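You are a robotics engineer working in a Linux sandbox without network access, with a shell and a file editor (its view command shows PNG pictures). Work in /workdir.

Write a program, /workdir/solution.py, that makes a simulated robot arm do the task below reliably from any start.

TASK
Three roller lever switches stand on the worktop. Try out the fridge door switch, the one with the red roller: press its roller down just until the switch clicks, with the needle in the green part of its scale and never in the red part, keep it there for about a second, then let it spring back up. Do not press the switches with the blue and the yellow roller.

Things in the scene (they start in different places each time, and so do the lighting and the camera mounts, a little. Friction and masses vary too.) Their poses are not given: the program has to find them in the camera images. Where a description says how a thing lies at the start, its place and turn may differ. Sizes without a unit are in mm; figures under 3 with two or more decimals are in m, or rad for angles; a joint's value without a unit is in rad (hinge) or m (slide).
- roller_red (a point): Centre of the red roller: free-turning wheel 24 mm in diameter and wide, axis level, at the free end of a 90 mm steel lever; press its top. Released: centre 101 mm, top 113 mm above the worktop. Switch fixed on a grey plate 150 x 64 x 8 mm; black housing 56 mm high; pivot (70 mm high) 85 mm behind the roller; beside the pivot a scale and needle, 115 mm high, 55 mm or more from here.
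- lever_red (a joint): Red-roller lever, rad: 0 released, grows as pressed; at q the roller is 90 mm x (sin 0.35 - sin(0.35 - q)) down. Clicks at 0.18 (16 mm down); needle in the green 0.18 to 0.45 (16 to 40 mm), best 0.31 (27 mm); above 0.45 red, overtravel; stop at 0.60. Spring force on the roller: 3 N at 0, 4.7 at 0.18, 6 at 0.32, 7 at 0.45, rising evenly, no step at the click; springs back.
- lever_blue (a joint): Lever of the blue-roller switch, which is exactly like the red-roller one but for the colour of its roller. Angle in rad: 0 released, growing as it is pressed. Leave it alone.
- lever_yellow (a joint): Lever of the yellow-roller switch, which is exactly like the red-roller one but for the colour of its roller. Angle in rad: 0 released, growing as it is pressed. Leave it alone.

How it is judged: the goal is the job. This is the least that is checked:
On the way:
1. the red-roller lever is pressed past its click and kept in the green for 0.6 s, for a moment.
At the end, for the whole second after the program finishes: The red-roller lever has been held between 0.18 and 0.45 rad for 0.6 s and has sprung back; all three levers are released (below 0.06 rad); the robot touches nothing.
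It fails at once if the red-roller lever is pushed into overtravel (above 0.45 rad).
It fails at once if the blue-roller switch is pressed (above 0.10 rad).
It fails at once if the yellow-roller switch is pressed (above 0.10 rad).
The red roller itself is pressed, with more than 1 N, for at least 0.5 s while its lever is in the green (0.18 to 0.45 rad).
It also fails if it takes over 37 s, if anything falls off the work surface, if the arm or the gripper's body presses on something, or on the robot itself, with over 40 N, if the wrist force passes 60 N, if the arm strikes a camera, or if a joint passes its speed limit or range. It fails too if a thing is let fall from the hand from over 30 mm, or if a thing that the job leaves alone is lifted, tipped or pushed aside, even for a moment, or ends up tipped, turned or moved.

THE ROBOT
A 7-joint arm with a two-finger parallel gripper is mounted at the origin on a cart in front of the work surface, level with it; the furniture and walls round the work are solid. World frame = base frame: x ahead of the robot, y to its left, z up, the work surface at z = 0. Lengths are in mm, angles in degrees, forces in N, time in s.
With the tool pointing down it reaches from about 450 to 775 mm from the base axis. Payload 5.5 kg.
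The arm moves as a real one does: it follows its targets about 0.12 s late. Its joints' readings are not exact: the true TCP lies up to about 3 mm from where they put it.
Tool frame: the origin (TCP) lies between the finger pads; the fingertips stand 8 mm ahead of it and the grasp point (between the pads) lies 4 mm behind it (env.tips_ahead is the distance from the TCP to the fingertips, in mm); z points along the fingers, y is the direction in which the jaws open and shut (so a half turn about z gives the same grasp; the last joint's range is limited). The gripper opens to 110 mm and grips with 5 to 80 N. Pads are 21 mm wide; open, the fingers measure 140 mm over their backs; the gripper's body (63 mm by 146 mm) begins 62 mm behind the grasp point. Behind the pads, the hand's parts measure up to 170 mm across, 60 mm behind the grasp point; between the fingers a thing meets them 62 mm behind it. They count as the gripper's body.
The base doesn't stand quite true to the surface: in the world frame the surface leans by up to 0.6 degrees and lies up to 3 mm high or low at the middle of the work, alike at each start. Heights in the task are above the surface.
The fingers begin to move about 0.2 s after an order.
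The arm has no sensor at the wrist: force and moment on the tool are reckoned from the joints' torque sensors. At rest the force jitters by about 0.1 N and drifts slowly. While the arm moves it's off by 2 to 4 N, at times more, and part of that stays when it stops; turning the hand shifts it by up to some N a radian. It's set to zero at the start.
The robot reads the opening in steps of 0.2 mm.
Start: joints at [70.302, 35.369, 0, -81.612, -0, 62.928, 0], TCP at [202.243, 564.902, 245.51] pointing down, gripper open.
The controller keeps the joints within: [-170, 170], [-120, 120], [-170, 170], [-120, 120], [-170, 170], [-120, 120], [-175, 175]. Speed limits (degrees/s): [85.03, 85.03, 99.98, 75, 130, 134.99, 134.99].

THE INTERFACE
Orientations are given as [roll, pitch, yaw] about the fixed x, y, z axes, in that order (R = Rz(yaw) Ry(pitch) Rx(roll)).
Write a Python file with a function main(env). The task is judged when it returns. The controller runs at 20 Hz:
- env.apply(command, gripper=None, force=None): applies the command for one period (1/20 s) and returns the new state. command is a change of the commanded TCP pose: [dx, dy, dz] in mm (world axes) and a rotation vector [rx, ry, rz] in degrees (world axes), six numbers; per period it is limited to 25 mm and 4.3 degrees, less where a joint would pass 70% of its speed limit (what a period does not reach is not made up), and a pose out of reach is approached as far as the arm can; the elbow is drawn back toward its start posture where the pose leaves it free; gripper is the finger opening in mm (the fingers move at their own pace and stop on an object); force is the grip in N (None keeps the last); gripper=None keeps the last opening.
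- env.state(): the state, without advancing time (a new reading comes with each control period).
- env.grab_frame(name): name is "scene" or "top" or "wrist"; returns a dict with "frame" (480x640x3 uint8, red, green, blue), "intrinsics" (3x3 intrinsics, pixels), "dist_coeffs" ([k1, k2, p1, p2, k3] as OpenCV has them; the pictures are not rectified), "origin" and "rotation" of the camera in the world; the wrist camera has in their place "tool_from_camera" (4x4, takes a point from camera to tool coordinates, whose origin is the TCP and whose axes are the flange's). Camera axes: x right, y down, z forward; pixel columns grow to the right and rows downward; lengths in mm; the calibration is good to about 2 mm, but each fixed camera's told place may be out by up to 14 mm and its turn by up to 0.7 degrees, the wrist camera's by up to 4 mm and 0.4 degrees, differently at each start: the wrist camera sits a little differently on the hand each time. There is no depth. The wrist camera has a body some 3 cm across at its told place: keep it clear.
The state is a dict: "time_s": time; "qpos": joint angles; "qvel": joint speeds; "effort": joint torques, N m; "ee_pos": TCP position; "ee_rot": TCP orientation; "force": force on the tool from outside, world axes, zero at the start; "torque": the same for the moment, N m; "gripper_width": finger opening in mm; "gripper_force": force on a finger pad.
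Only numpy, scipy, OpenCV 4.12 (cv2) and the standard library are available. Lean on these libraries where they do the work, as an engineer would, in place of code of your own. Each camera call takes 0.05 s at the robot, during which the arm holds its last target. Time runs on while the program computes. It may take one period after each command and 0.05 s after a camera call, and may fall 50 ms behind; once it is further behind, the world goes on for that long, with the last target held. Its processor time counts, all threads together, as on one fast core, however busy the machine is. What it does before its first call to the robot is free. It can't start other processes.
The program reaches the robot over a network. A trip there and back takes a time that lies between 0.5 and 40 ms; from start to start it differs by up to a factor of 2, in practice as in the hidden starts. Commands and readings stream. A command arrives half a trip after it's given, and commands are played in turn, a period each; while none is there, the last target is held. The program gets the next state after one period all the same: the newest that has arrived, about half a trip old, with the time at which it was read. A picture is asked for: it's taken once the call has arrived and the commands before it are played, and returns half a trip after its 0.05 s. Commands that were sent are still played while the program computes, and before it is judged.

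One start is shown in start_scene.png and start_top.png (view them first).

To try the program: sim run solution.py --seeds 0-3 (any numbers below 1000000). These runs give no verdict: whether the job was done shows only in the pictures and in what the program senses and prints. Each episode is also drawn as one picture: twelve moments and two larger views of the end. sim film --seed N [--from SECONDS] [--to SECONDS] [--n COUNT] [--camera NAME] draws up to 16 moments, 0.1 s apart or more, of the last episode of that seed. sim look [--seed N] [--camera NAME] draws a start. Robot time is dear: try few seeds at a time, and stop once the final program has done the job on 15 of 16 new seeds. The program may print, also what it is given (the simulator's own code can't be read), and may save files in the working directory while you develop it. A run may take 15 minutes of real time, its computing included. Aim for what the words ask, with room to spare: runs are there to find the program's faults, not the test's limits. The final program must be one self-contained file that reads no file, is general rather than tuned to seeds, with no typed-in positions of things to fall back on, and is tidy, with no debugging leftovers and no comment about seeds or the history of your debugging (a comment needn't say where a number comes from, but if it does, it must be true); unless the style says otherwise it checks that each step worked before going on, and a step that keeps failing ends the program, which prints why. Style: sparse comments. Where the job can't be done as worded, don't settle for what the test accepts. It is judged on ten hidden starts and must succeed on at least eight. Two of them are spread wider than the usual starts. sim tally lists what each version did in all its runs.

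View /workdir/start_scene.png

View /workdir/start_top.png

```bash
cd /workdir; ls -la; sim --help; sim run --help; sim look --help; sim film --help
```

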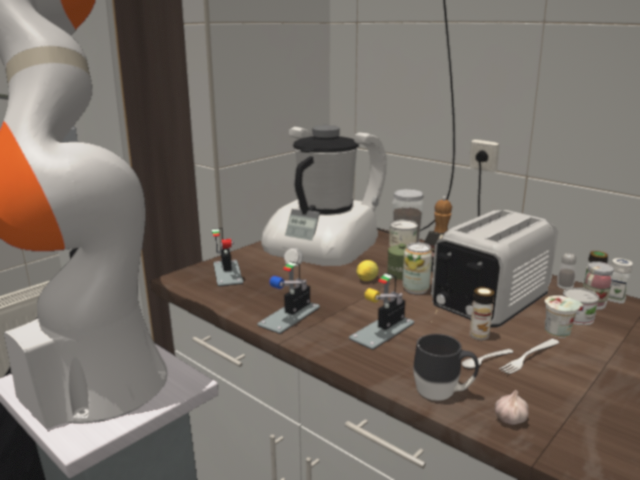

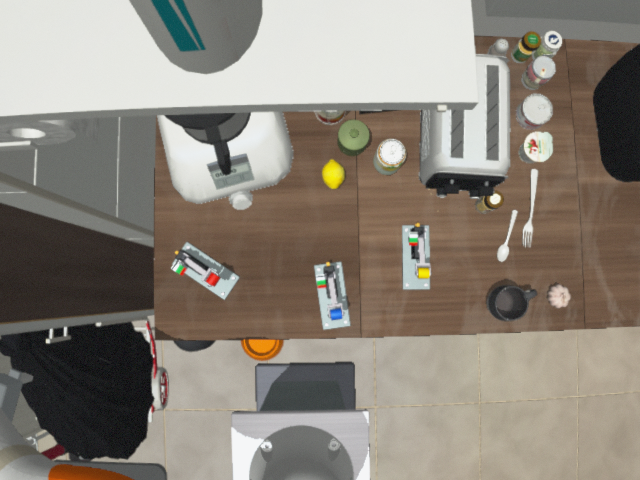

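```text
total 752
drwxr-xr-x  3 agent agent   4096 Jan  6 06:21 .
drwxr-xr-x 23 root  root    4096 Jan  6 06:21 ..
drwxr-xr-x  2 agent agent   4096 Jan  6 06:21 pics
-rw-r--r--  1 agent agent 304805 Jan  1  1970 start_scene.png
-rw-r--r--  1 agent agent 450520 Jan  1  1970 start_top.png
usage: sim [-h] {run,look,film,tally} ...

positional arguments:
  {run,look,film,tally}

options:
  -h, --help            show this help message and exit
usage: sim run [-h] [--seeds SEEDS] [--film] program

positional arguments:
  program

options:
  -h, --help     show this help message and exit
  --seeds SEEDS
  --film
usage: sim look [-h] [--seed SEED] [--camera CAMERA]

options:
  -h, --help       show this help message and exit
  --seed SEED
  --camera CAMERA
usage: sim film [-h] [--seed SEED] [--from START] [--to STOP] [--n N]
                [--camera CAMERA]

options:
  -h, --help       show this help message and exit
  --seed SEED
  --from START
  --to STOP
  --n N
  --camera CAMERA
```

```bash
cd /workdir; for s in 1 2 3 4 5 6; do sim look --seed $s --camera top; sim look --seed $s --camera scene; done; sim look --seed 1 --camera wrist; ls pics; python3 -c "import cv2; print(cv2.__version__)"
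```

```text
picture: /workdir/pics/look_1.png
picture: /workdir/pics/look_2.png
picture: /workdir/pics/look_3.png
picture: /workdir/pics/look_4.png
picture: /workdir/pics/look_5.png
picture: /workdir/pics/look_6.png
picture: /workdir/pics/look_7.png
picture: /workdir/pics/look_8.png
picture: /workdir/pics/look_9.png
picture: /workdir/pics/look_10.png
picture: /workdir/pics/look_11.png
picture: /workdir/pics/look_12.png
picture: /workdir/pics/look_13.png
look_1.png
look_10.png
look_11.png
look_12.png
look_13.png
look_2.png
look_3.png
look_4.png
look_5.png
look_6.png
look_7.png
look_8.png
look_9.png
4.12.0
```

```bash
cd /workdir; python3 -c "
import cv2,numpy as np
im=[cv2.imread(f'pics/look_{i}.png') for i in range(1,14)]
print([i.shape for i in im])
cv2.imwrite('a.png',np.vstack([np.hstack(im[0:6:2]),np.hstack(im[6:12:2])]))
cv2.imwrite('b.png',np.vstack([np.hstack(im[1:7:2]),np.hstack(im[7:13:2])]))
"
```

View /workdir/a.png

View /workdir/b.png

View /workdir/pics/look_13.png

```text
[(480, 640, 3), (480, 640, 3), (480, 640, 3), (480, 640, 3), (480, 640, 3), (480, 640, 3), (480, 640, 3), (480, 640, 3), (480, 640, 3), (480, 640, 3), (480, 640, 3), (480, 640, 3), (480, 640, 3)]
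```

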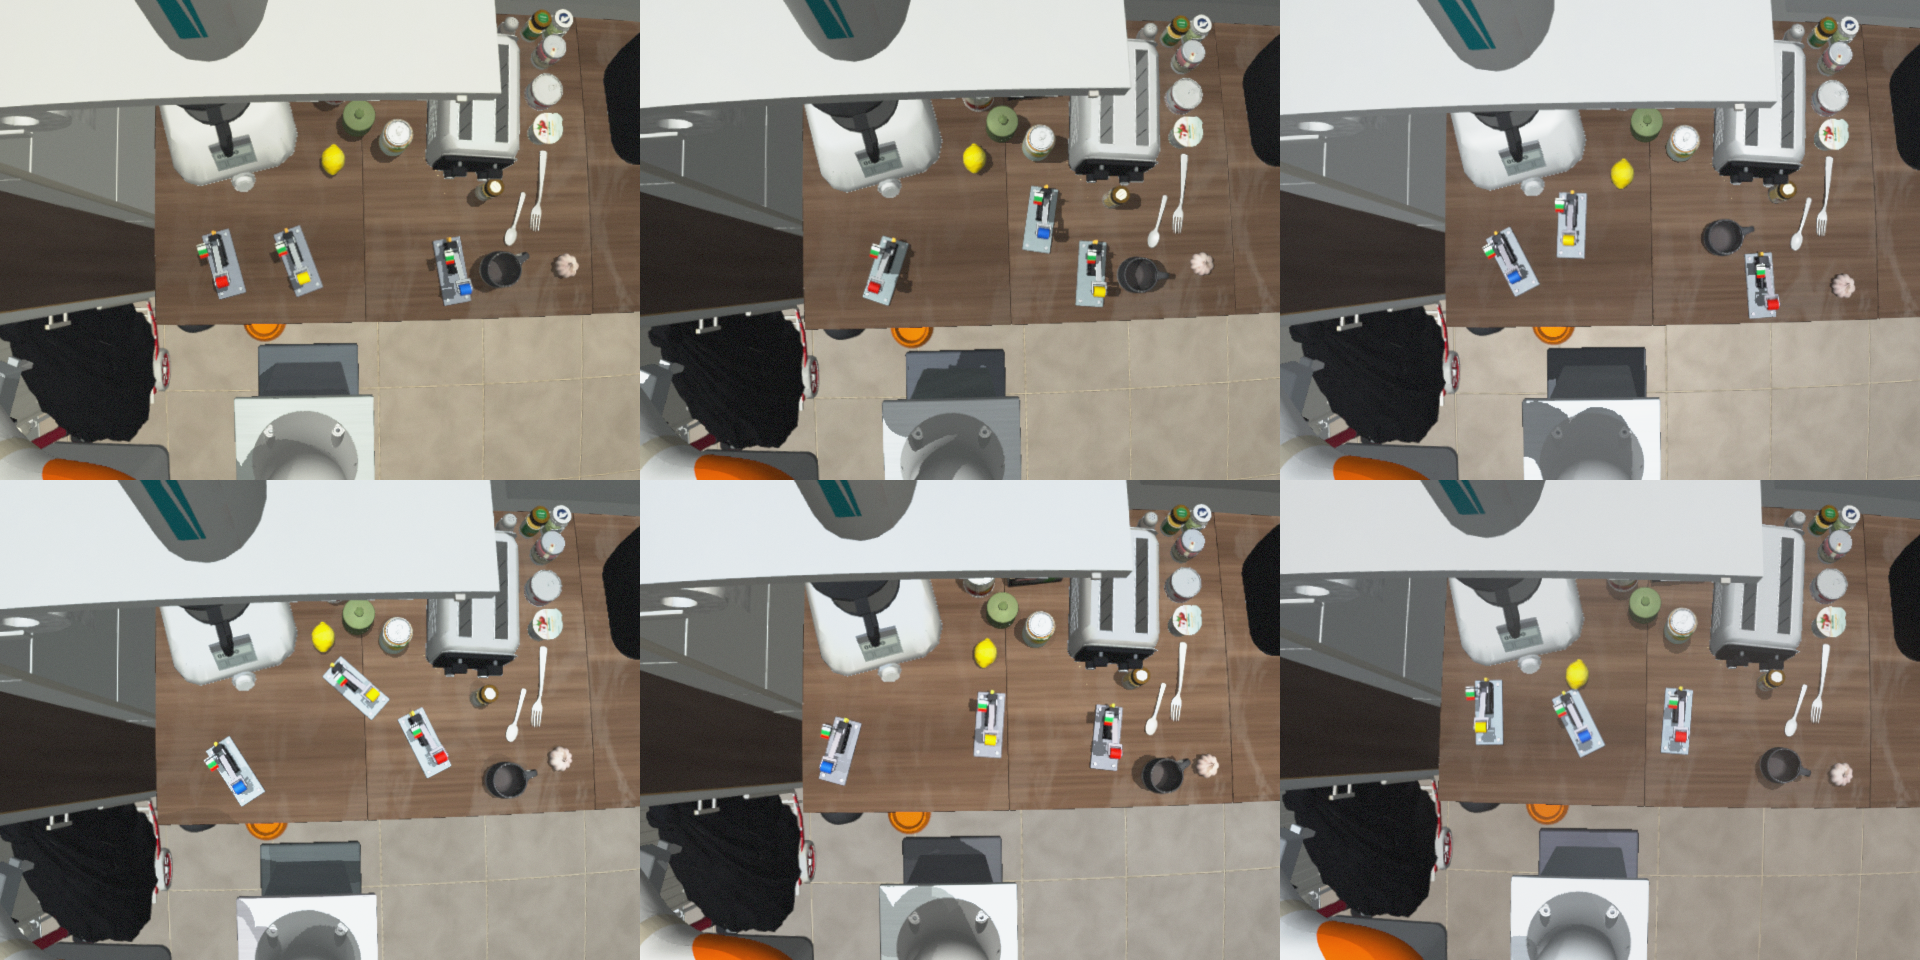

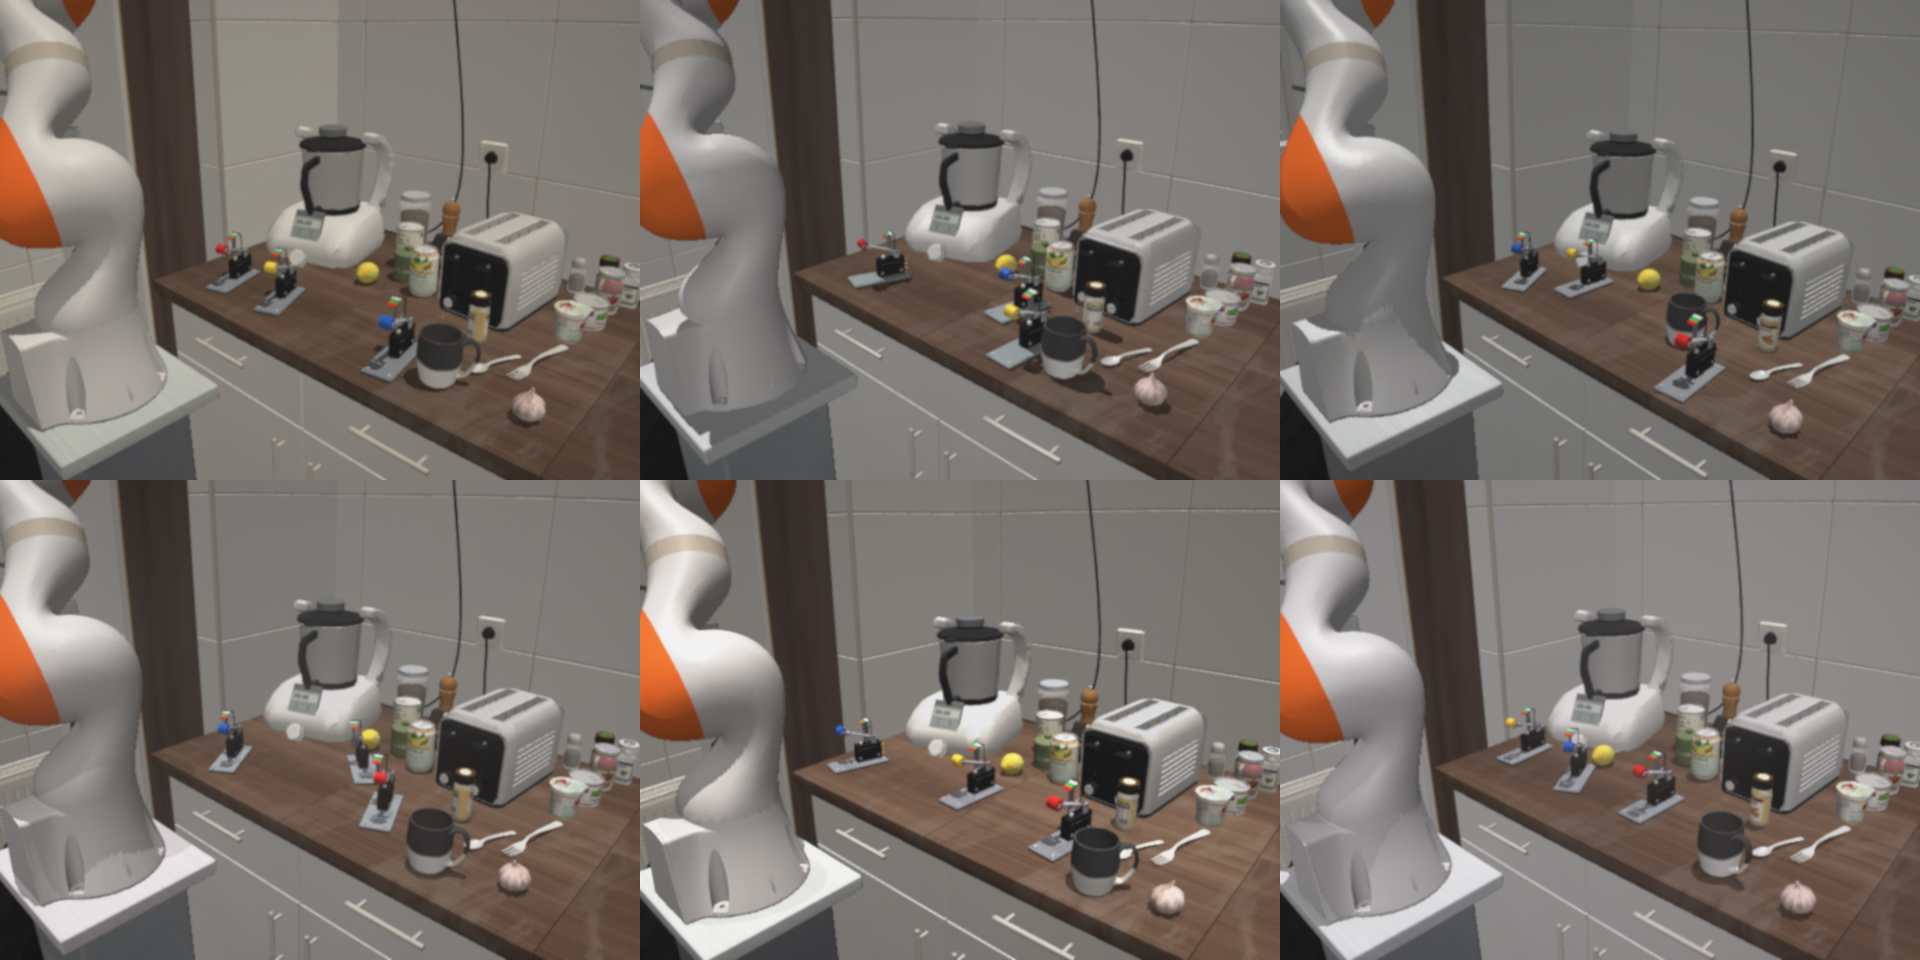

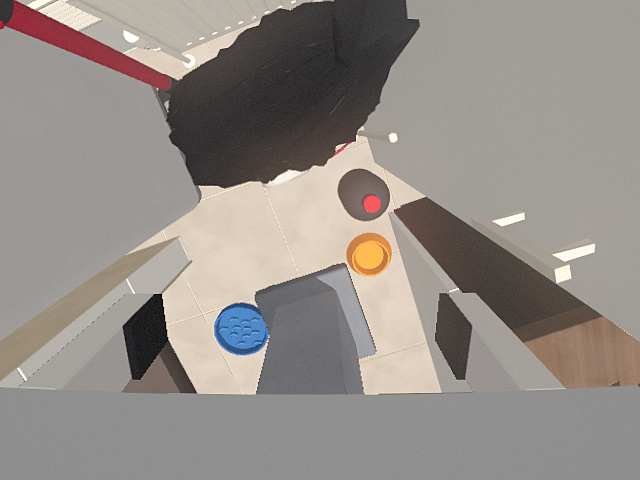

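```bash
cd /workdir; mkdir -p d; cat > probe.py <<'E'
import numpy as np, pickle
def main(env):
    np.set_printoptions(precision=3,suppress=True)
    print(env.state(), env.tips_ahead, [a for a in dir(env) if not a.startswith('_')])
    o={}
    for n in ('top','scene','wrist'):
        f=env.grab_frame(n); o[n]=f
        print(n,{k:v for k,v in f.items() if k!='frame'})
    pickle.dump(o,open('d/probe.pkl','wb'))
E
sim run probe.py --seeds 1
```

```text
seed 1: ran (1.47 s)
  peaks (forces smoothed over 0.04 s; joint_speed as a share of its limit): {'wrist_N': 0.03, 'joint_speed': 0.0}
  printed:
    {'time_s': 0.0, 'qpos': array([ 70.302,  35.369,   0.   , -81.612,   0.   ,  62.928,  -0.   ]), 'qvel': array([-0.022,  0.024,  0.039,  0.067,  0.025,  0.024,  0.03 ]), 'effort': array([  0.056, -60.54 ,  -0.462,  24.541,  -0.611,   0.059,   0.023]), 'ee_pos': array([202.24 , 564.899, 245.507]), 'ee_rot': array([ 180.   ,    0.091, -109.698]), 'force': array([0., 0., 0.]), 'torque': array([ 0.004, -0.01 ,  0.003]), 'gripper_force': 0.0, 'gripper_width': 110.594} 8.0 ['Unreachable', 'apply', 'grab_frame', 'state', 'tips_ahead']
    top {'intrinsics': array([[630.175,   0.   , 320.824],
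           [  0.   , 630.175, 234.998],
           [  0.   ,   0.   ,   1.   ]]), 'dist_coeffs': array([-0.197,  0.   ,  0.   ,  0.   ,  0.   ]), 'origin': array([ 436.517,  -39.917, 1426.938]), 'rotation': array([-177.085,    0.498,  -91.088])}
    scene {'intrinsics': array([[566.095,   0.   , 315.181],
           [  0.   , 566.095, 248.171],
           [  0.   ,   0.   ,   1.   ]]), 'dist_coeffs': array([-0.086,  0.   ,  0.   ,  0.   ,  0.   ]), 'origin': array([-357.497, -889.672,  580.591]), 'rotation': array([-110.181,    0.49 ,  -46.741])}
    wrist {'intrinsics': array([[378.206,   0.   , 319.694],
           [  0.   , 378.206, 239.089],
           [  0.   ,   0.   ,   1.   ]]), 'dist_coeffs': array([-0.067,  0.   ,  0.   ,  0.   ,  0.   ]), 'tool_from_camera': array([[  -0.001,    0.961,    0.275,  -70.31 ],
           [  -1.   ,   -0.001,   -0.   ,   -4.617],
           [  -0.   ,   -0.275,    0.961, -129.462],
           [   0.   ,    0.   ,    0.   ,    1.   ]])}
1 run
```

```bash
cd /workdir; cat > g.py <<'E'
import pickle,numpy as np,cv2
from scipy.spatial.transform import Rotation as R
o=pickle.load(open('d/probe.pkl','rb'))
def ray(f,uv):
    n=cv2.undistortPoints(np.array([[uv]],float),f['intrinsics'],f['dist_coeffs'])[0,0]
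    return R.from_euler('xyz',f['rotation'],degrees=True).apply([*n,1])
def hit(f,uv,z):
    d=ray(f,uv);return f['origin']+d*(z-f['origin'][2])/d[2]
if __name__=='__main__':
  t=o['top']
  for uv,z in [((155,325),0),((155,305),0),((155,235),0),((155,110),0),((222,283),101),((466,289),101),((460,175),100),((240,185),50),((0,320),700),((60,325),500),((300,100),700),((300,100),900),((495,98),700),((495,98),900)]:
    print(uv,hit(t,uv,z).round())
  cv2.imwrite('a.png',cv2.resize(t['frame'][170:480,0:320,::-1],None,fx=4,fy=4,interpolation=cv2.INTER_CUBIC))
E
python3 g.py
```

View /workdir/a.png

```text
(155, 325) [310. 356.   0.]
(155, 305) [356. 355.   0.]
(155, 235) [517. 353.   0.]
(155, 110) [811. 355.   0.]
(222, 283) [407. 181. 101.]
(466, 289) [ 384. -335.  101.]
(460, 175) [ 627. -330.  100.]
(240, 185) [621. 147.  50.]
(0, 320) [377. 362. 700.]
(60, 325) [354. 369. 500.]
(300, 100) [634. -13. 700.]
(300, 100) [579. -20. 900.]
(495, 98) [ 634. -246.  700.]
(495, 98) [ 579. -189.  900.]
```

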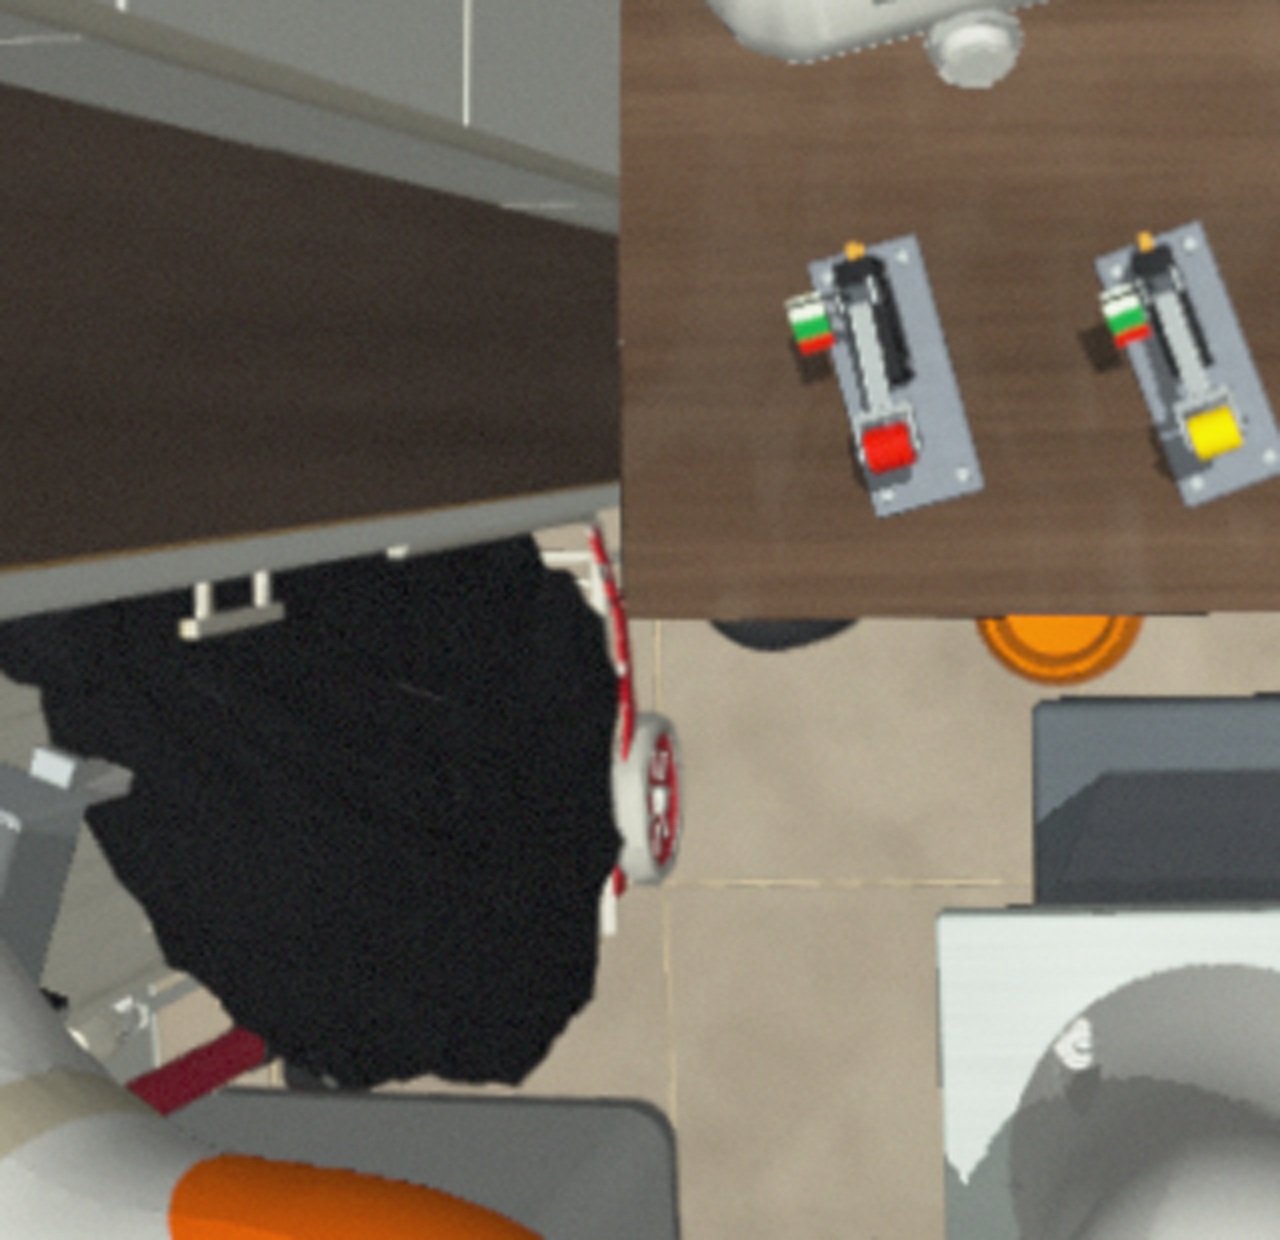

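```bash
cd /workdir; time (for s in $(seq 100 139); do p=$(sim look --seed $s --camera top | awk '{print $2}'); mv $p d/top_$s.png; done); python3 -c "
import cv2,numpy as np
im=[cv2.imread(f'd/top_{i}.png')[130:340,140:540] for i in range(100,140)]
cv2.imwrite('a.png',np.vstack([np.hstack(im[i:i+5]) for i in range(0,40,5)]))
"
```

View /workdir/a.png

```text

real	4m19.221s
user	0m2.887s
sys	0m1.282s
```

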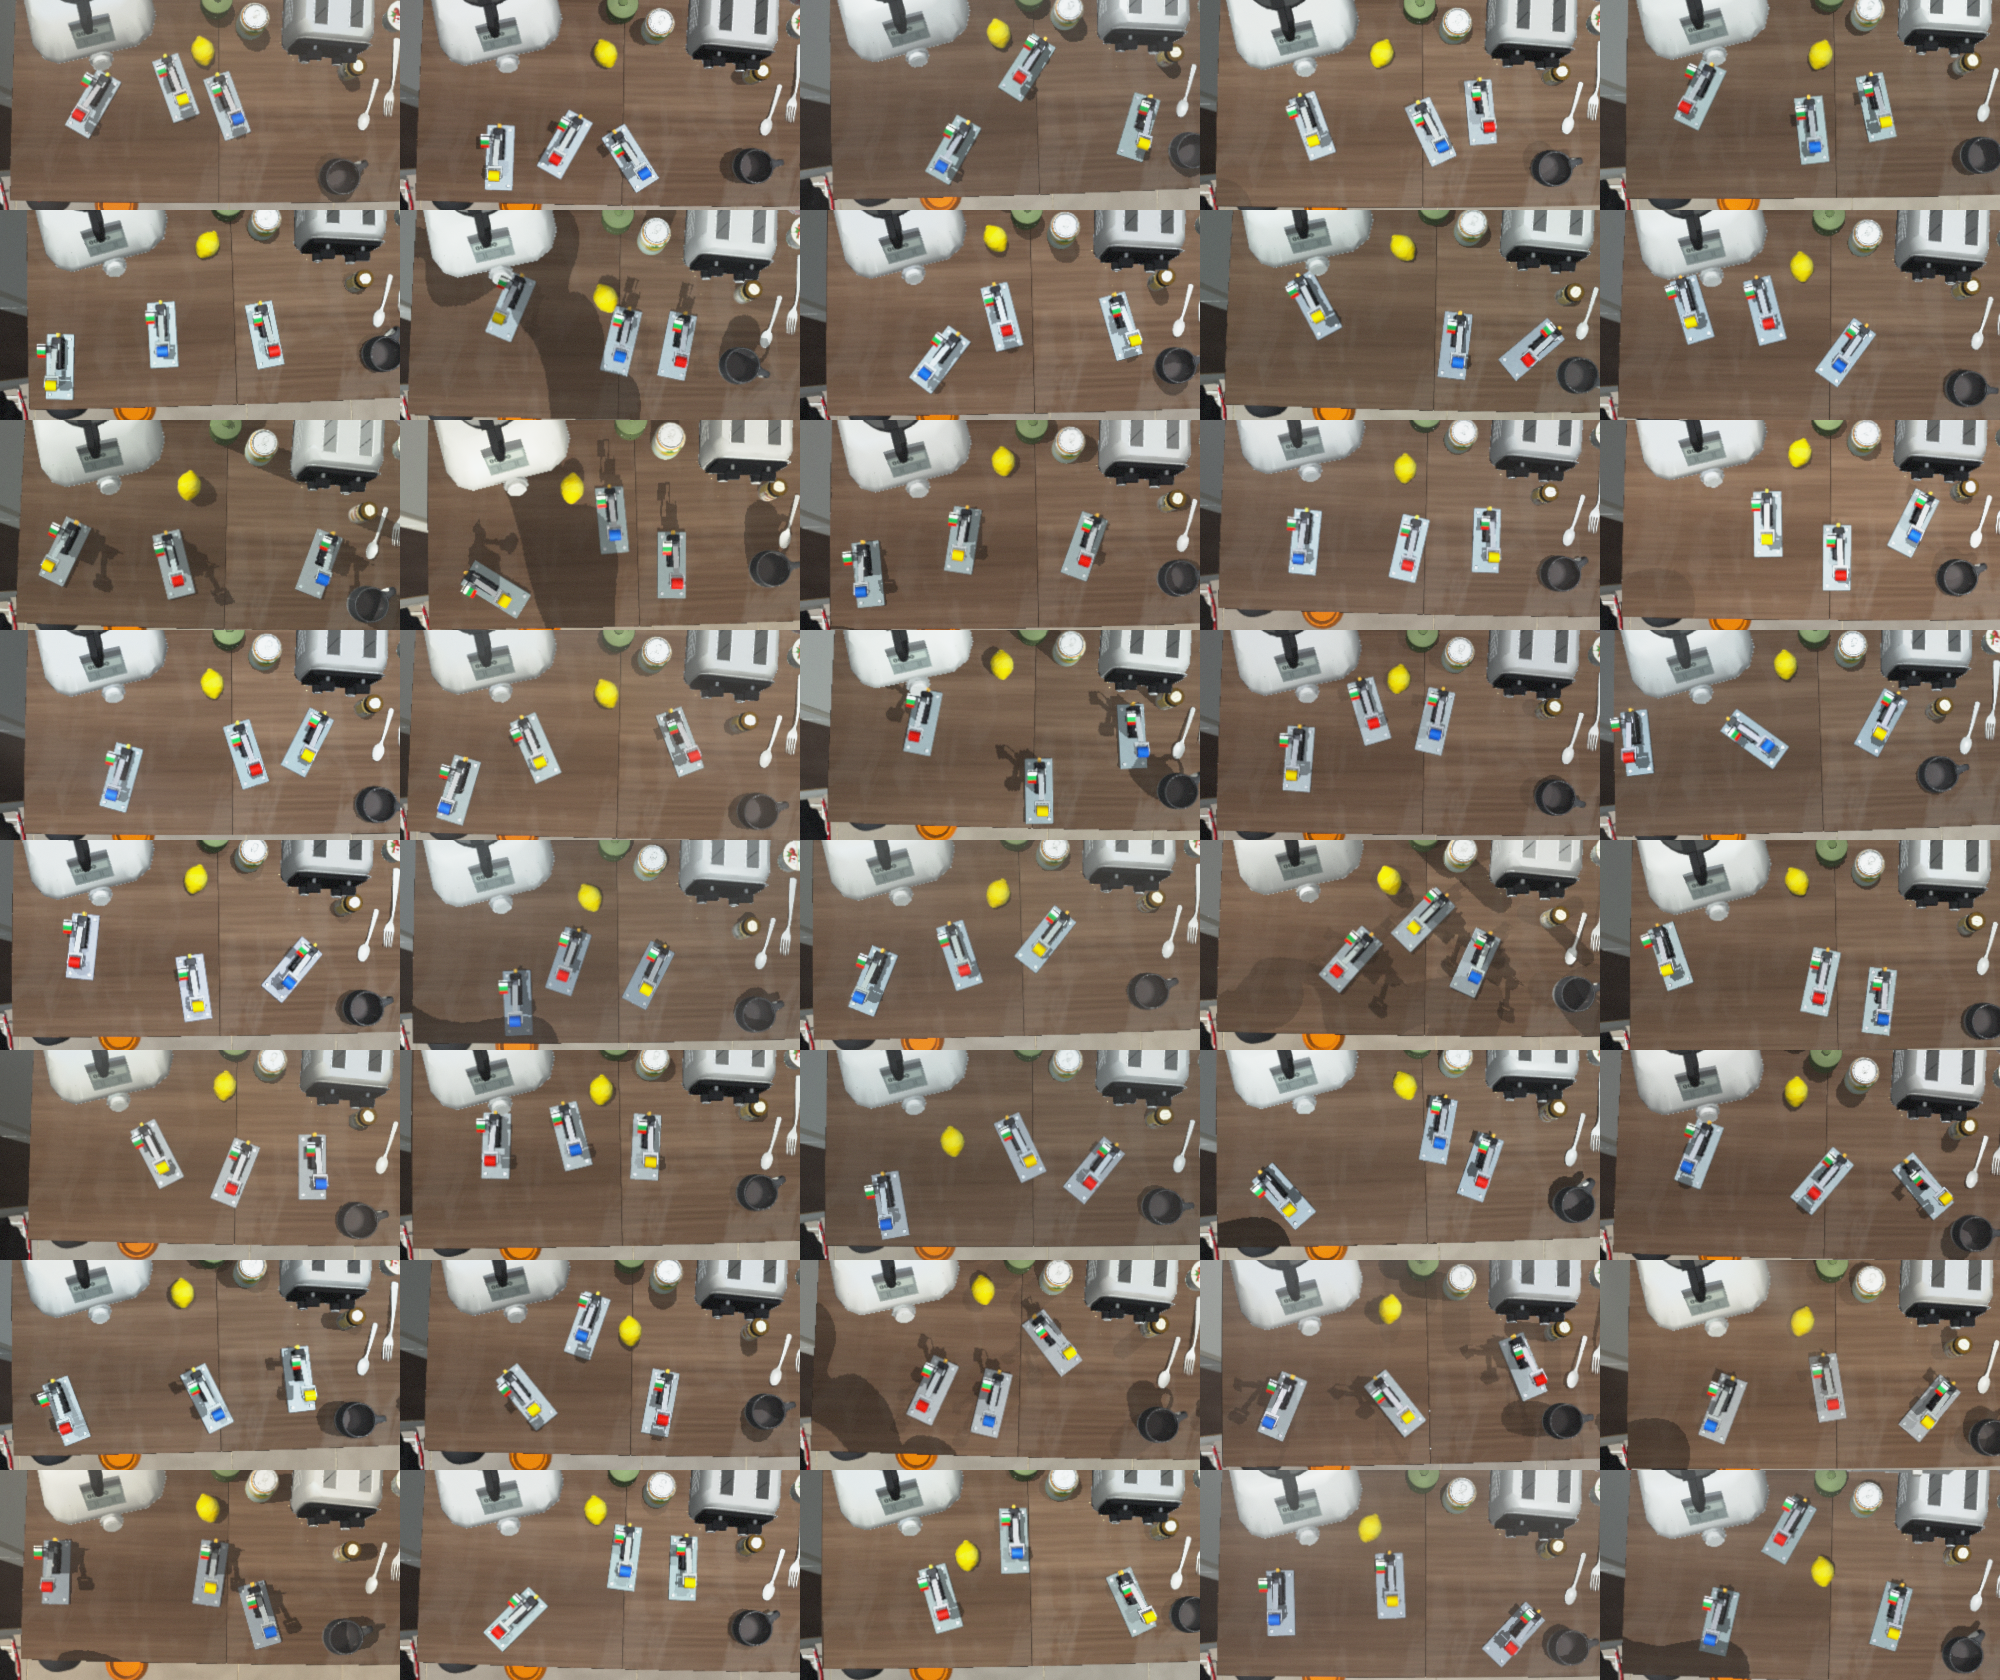

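```bash
cd /workdir; cat > probe.py <<'E'
import numpy as np, pickle
from scipy.spatial.transform import Rotation as R
def main(env):
    np.set_printoptions(precision=2,suppress=True)
    s=env.state(); P=[s['ee_pos'].copy(),R.from_euler('xyz',s['ee_rot'],degrees=True)]
    log=[];fr=[]
    def step(p,r):
        s=env.apply(np.r_[p-P[0],(r*P[1].inv()).as_rotvec(degrees=True)],gripper=0,force=40)
        P[0]=p;P[1]=r;log.append((p,s));return s
    def down(y): return R.from_euler('xyz',[180,0,y],degrees=True)
    def cyl(c0,c1,T):
        n=int(T*20)
        for i in range(1,n+1):
            t=i/n;t=t*t*(3-2*t);r,a,z,y=np.array(c0)*(1-t)+np.array(c1)*t
            s=step(np.array([r*np.cos(np.radians(a)),r*np.sin(np.radians(a)),z]),down(y))
        for i in range(8): s=step(*P)
        print(s['time_s'],P[0],s['ee_pos'],s['ee_rot'],s['qpos'],s['force'],s['gripper_width'])
    def pic(n='wrist'):
        f=env.grab_frame(n);f['s']=env.state();fr.append(f)
    a=np.degrees(np.arctan2(181,407))
    W=[(600,70.3,245.5,250.3),(345,70.3,370,250.3),(345,a,370,197),(445,a,230,197),(445,a,170,197),(445,a,135,197)]
    for i,T in enumerate([2.2,1.8,1.8,1,1]):
        cyl(W[i],W[i+1],T);pic()
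    pic('scene');pic('top')
    pickle.dump((log,fr),open('d/p2.pkl','wb'))
E
sim run probe.py --seeds 1; python3 -c "
import cv2,numpy as np,pickle
l,f=pickle.load(open('d/p2.pkl','rb'))
im=[x['frame'][...,::-1] for x in f[1:]]
cv2.imwrite('a.png',np.vstack([np.hstack(im[:3]),np.hstack(im[3:6])]))
"
```

View /workdir/a.png

```text
seed 1: ran (11.52 s)
  peaks (forces smoothed over 0.04 s; joint_speed as a share of its limit): {'wrist_N': 1.09, 'joint_speed': 0.32}
  printed:
    2.6 [116.3  324.81 370.  ] [116.3  324.81 370.01] [-180.     0.  -109.7] [  70.3    -4.39   -0.   -113.85   -0.     70.54    0.  ] [ 0.23  2.07 -1.37] 0.484
    4.8667 [315.23 140.19 370.  ] [315.24 140.18 370.  ] [-180.    0. -163.] [  45.46   -4.7   -20.21 -113.85   -1.72   70.57    8.89] [-4.17  0.33 -0.07] 0.484
    7.125 [406.6  180.82 230.  ] [406.61 180.83 230.  ] [-180.    0. -163.] [  37.67   19.34  -16.32 -110.42    6.86   51.17    0.91] [-3.19  0.47  0.79] 0.484
    8.5833 [406.6  180.82 170.  ] [406.61 180.83 170.  ] [-180.    0. -163.] [  34.37   25.24  -12.59 -112.96    7.89   42.61    0.12] [-4.31 -0.01  0.94] 0.484
    10.05 [406.6  180.82 135.  ] [406.6  180.83 135.  ] [-180.   -0. -163.] [  32.21   29.1   -10.03 -113.84    7.96   37.7     0.11] [-4.46  0.49  1.49] 0.484
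seed 1 drawn, picture: /workdir/pics/film_2_1.png
1 run
```

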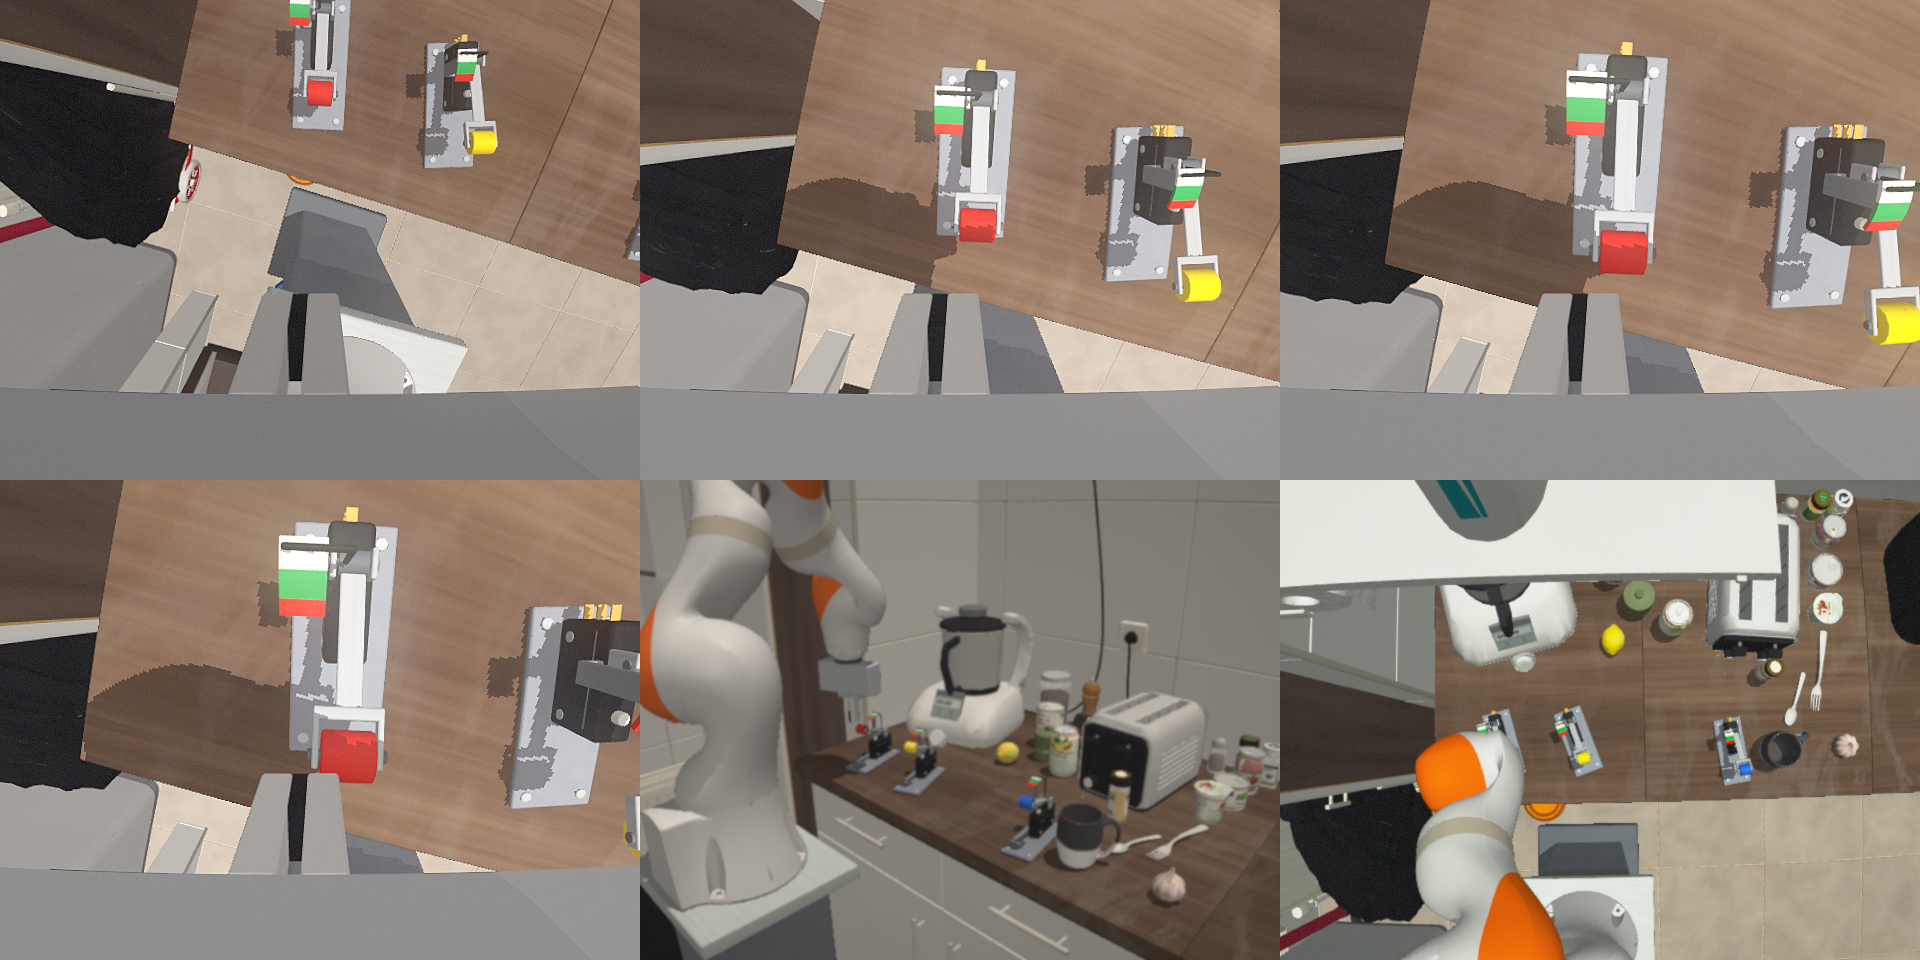

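```bash
cd /workdir; cat > g2.py <<'E'
import pickle,numpy as np,cv2
from scipy.spatial.transform import Rotation as R
np.set_printoptions(precision=1,suppress=True)
l,F=pickle.load(open('d/p2.pkl','rb'))
def pose(f):
    T=np.eye(4);T[:3,:3]=R.from_euler('xyz',f['s']['ee_rot'],degrees=True).as_matrix();T[:3,3]=f['s']['ee_pos'];return T@f['tool_from_camera']
def ray(f,uv):
    n=cv2.undistortPoints(np.array([[uv]],float),f['intrinsics'],f['dist_coeffs'])[0,0]
    T=pose(f);d=T[:3,:3]@[*n,1];return T[:3,3],d/np.linalg.norm(d)
def tri(rs):
    A=sum(np.eye(3)-np.outer(d,d) for o,d in rs);b=sum((np.eye(3)-np.outer(d,d))@o for o,d in rs);p=np.linalg.solve(A,b)
    return p,np.array([np.linalg.norm(np.cross(p-o,d)) for o,d in rs])
def hit(f,uv,z):
    o,d=ray(f,uv);return o+d*(z-o[2])/d[2]
def blob(f,uv,c):
    im=f['frame'].astype(float);m=(im[...,c]>1.45*np.delete(im,c,2).max(2)*(1.3 if c==0 else 1)).astype('u1')
    n,L,s,ce=cv2.connectedComponentsWithStats(m);i=L[uv[1],uv[0]];return ce[i],s[i]
for name,c,U in [('roller',0,[(320,93),(338,225),(344,252),(348,275)]),('green',1,[(299,7),(309,115),(305,109),(303,105)]),('red',0,[(299,20),(309,129),(305,128),(303,128)])]:
    B=[blob(f,u,c) for f,u in zip(F[1:5],U)];print(name,[b[1] for b in B])
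    rs=[ray(f,b[0]) for f,b in zip(F[1:5],B)];print(tri(rs),tri(rs[1:]))
print('corner',tri([ray(F[1],(169,136)),ray(F[2],(137,243)),ray(F[3],(105,263)),ray(F[4],(81,279))]))
for uv in [(195,0),(180,80)]: print(hit(F[1],uv,0))
for uv in [(186,0),(156,135)]: print(hit(F[2],uv,0))
for uv in [(262,293),(339,293),(298,293)]:
    f=F[4];n=cv2.undistortPoints(np.array([[uv]],float),f['intrinsics'],f['dist_coeffs'])[0,0];T=f['tool_from_camera'];d=T[:3,:3]@[*n,1];print('tip',T[:3,3]+d*(8-T[2,3])/d[2])
cv2.imwrite('a.png',np.hstack([cv2.resize(F[4]['frame'][20:320,240:420,::-1],None,fx=4,fy=4,interpolation=cv2.INTER_CUBIC),cv2.resize(F[3]['frame'][110:410,460:640,::-1],None,fx=4,fy=4,interpolation=cv2.INTER_CUBIC),cv2.resize(F[5]['frame'][140:290,150:240,::-1],None,fx=8,fy=8,interpolation=cv2.INTER_CUBIC)]))
print(F[4]['frame'][50:145:2,300])
E
python3 g2.py
```

View /workdir/a.png

```text
roller [array([307,  80,  26,  26, 613], dtype=int32), array([ 319,  208,   37,   35, 1185], dtype=int32), array([ 319,  230,   49,   45, 1997], dtype=int32), array([ 319,  249,   59,   55, 2747], dtype=int32)]
(array([419.5, 167. , 106.9]), array([0.6, 0.2, 0.2, 0.8])) (array([419.2, 166.6, 105.5]), array([0.4, 0.3, 0.6]))
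green [array([290,   4,  19,  13, 236], dtype=int32), array([294, 106,  30,  18, 488], dtype=int32), array([286,  97,  40,  25, 879], dtype=int32), array([ 279,   89,   49,   31, 1353], dtype=int32)]
(array([483. , 206.3, 115.3]), array([0.3, 0.1, 0.2, 0.2])) (array([483.4, 206.7, 105.8]), array([0.1, 0.1, 0.1]))
red [array([290,  17,  19,   9, 161], dtype=int32), array([294, 124,  29,  11, 286], dtype=int32), array([286, 121,  39,  15, 499], dtype=int32), array([279, 119,  47,  18, 768], dtype=int32)]
(array([474.6, 204.3, 112.2]), array([0.1, 0.2, 0.1, 0.2])) (array([474.6, 205.1,  91.1]), array([0. , 0.1, 0.1]))
corner (array([323.6, 337.4,   9.3]), array([0.6, 0.5, 0.2, 0.7]))
[488.9 344.9  -0. ]
[394. 342.   0.]
[548.7 340.3   0. ]
[428.7 342.2   0. ]
tip [-8.8 18.1  8. ]
tip [ -8.9 -12.3   8. ]
tip [-8.9  3.9  8. ]
[[209 209 212]
 [209 209 213]
 [207 207 210]
 [255 255 245]
 [255 255 255]
 [255 255 255]
 [237 236 221]
 [113 110 101]
 [119 118 109]
 [113 113 100]
 [125 121 107]
 [255 255 255]
 [255 255 255]
 [255 255 255]
 [255 255 255]
 [255 255 255]
 [255 255 255]
 [255 255 255]
 [255 255 255]
 [255 255 255]
 [126 224 140]
 [130 224 143]
 [133 226 144]
 [129 224 141]
 [127 223 139]
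 [127 220 138]
 [130 221 140]
 [128 221 137]
 [125 220 137]
 [126 220 138]
 [122 218 134]
 [122 216 133]
 [122 216 133]
 [123 219 133]
 [160 203 123]
 [255  98  91]
 [255 107  89]
 [255 106  89]
 [255 108  91]
 [254 103  88]
 [253 102  84]
 [253 100  85]
 [254  97  82]
 [222 193 200]
 [210 209 214]
 [205 204 206]
 [206 204 206]
 [205 204 207]]
```

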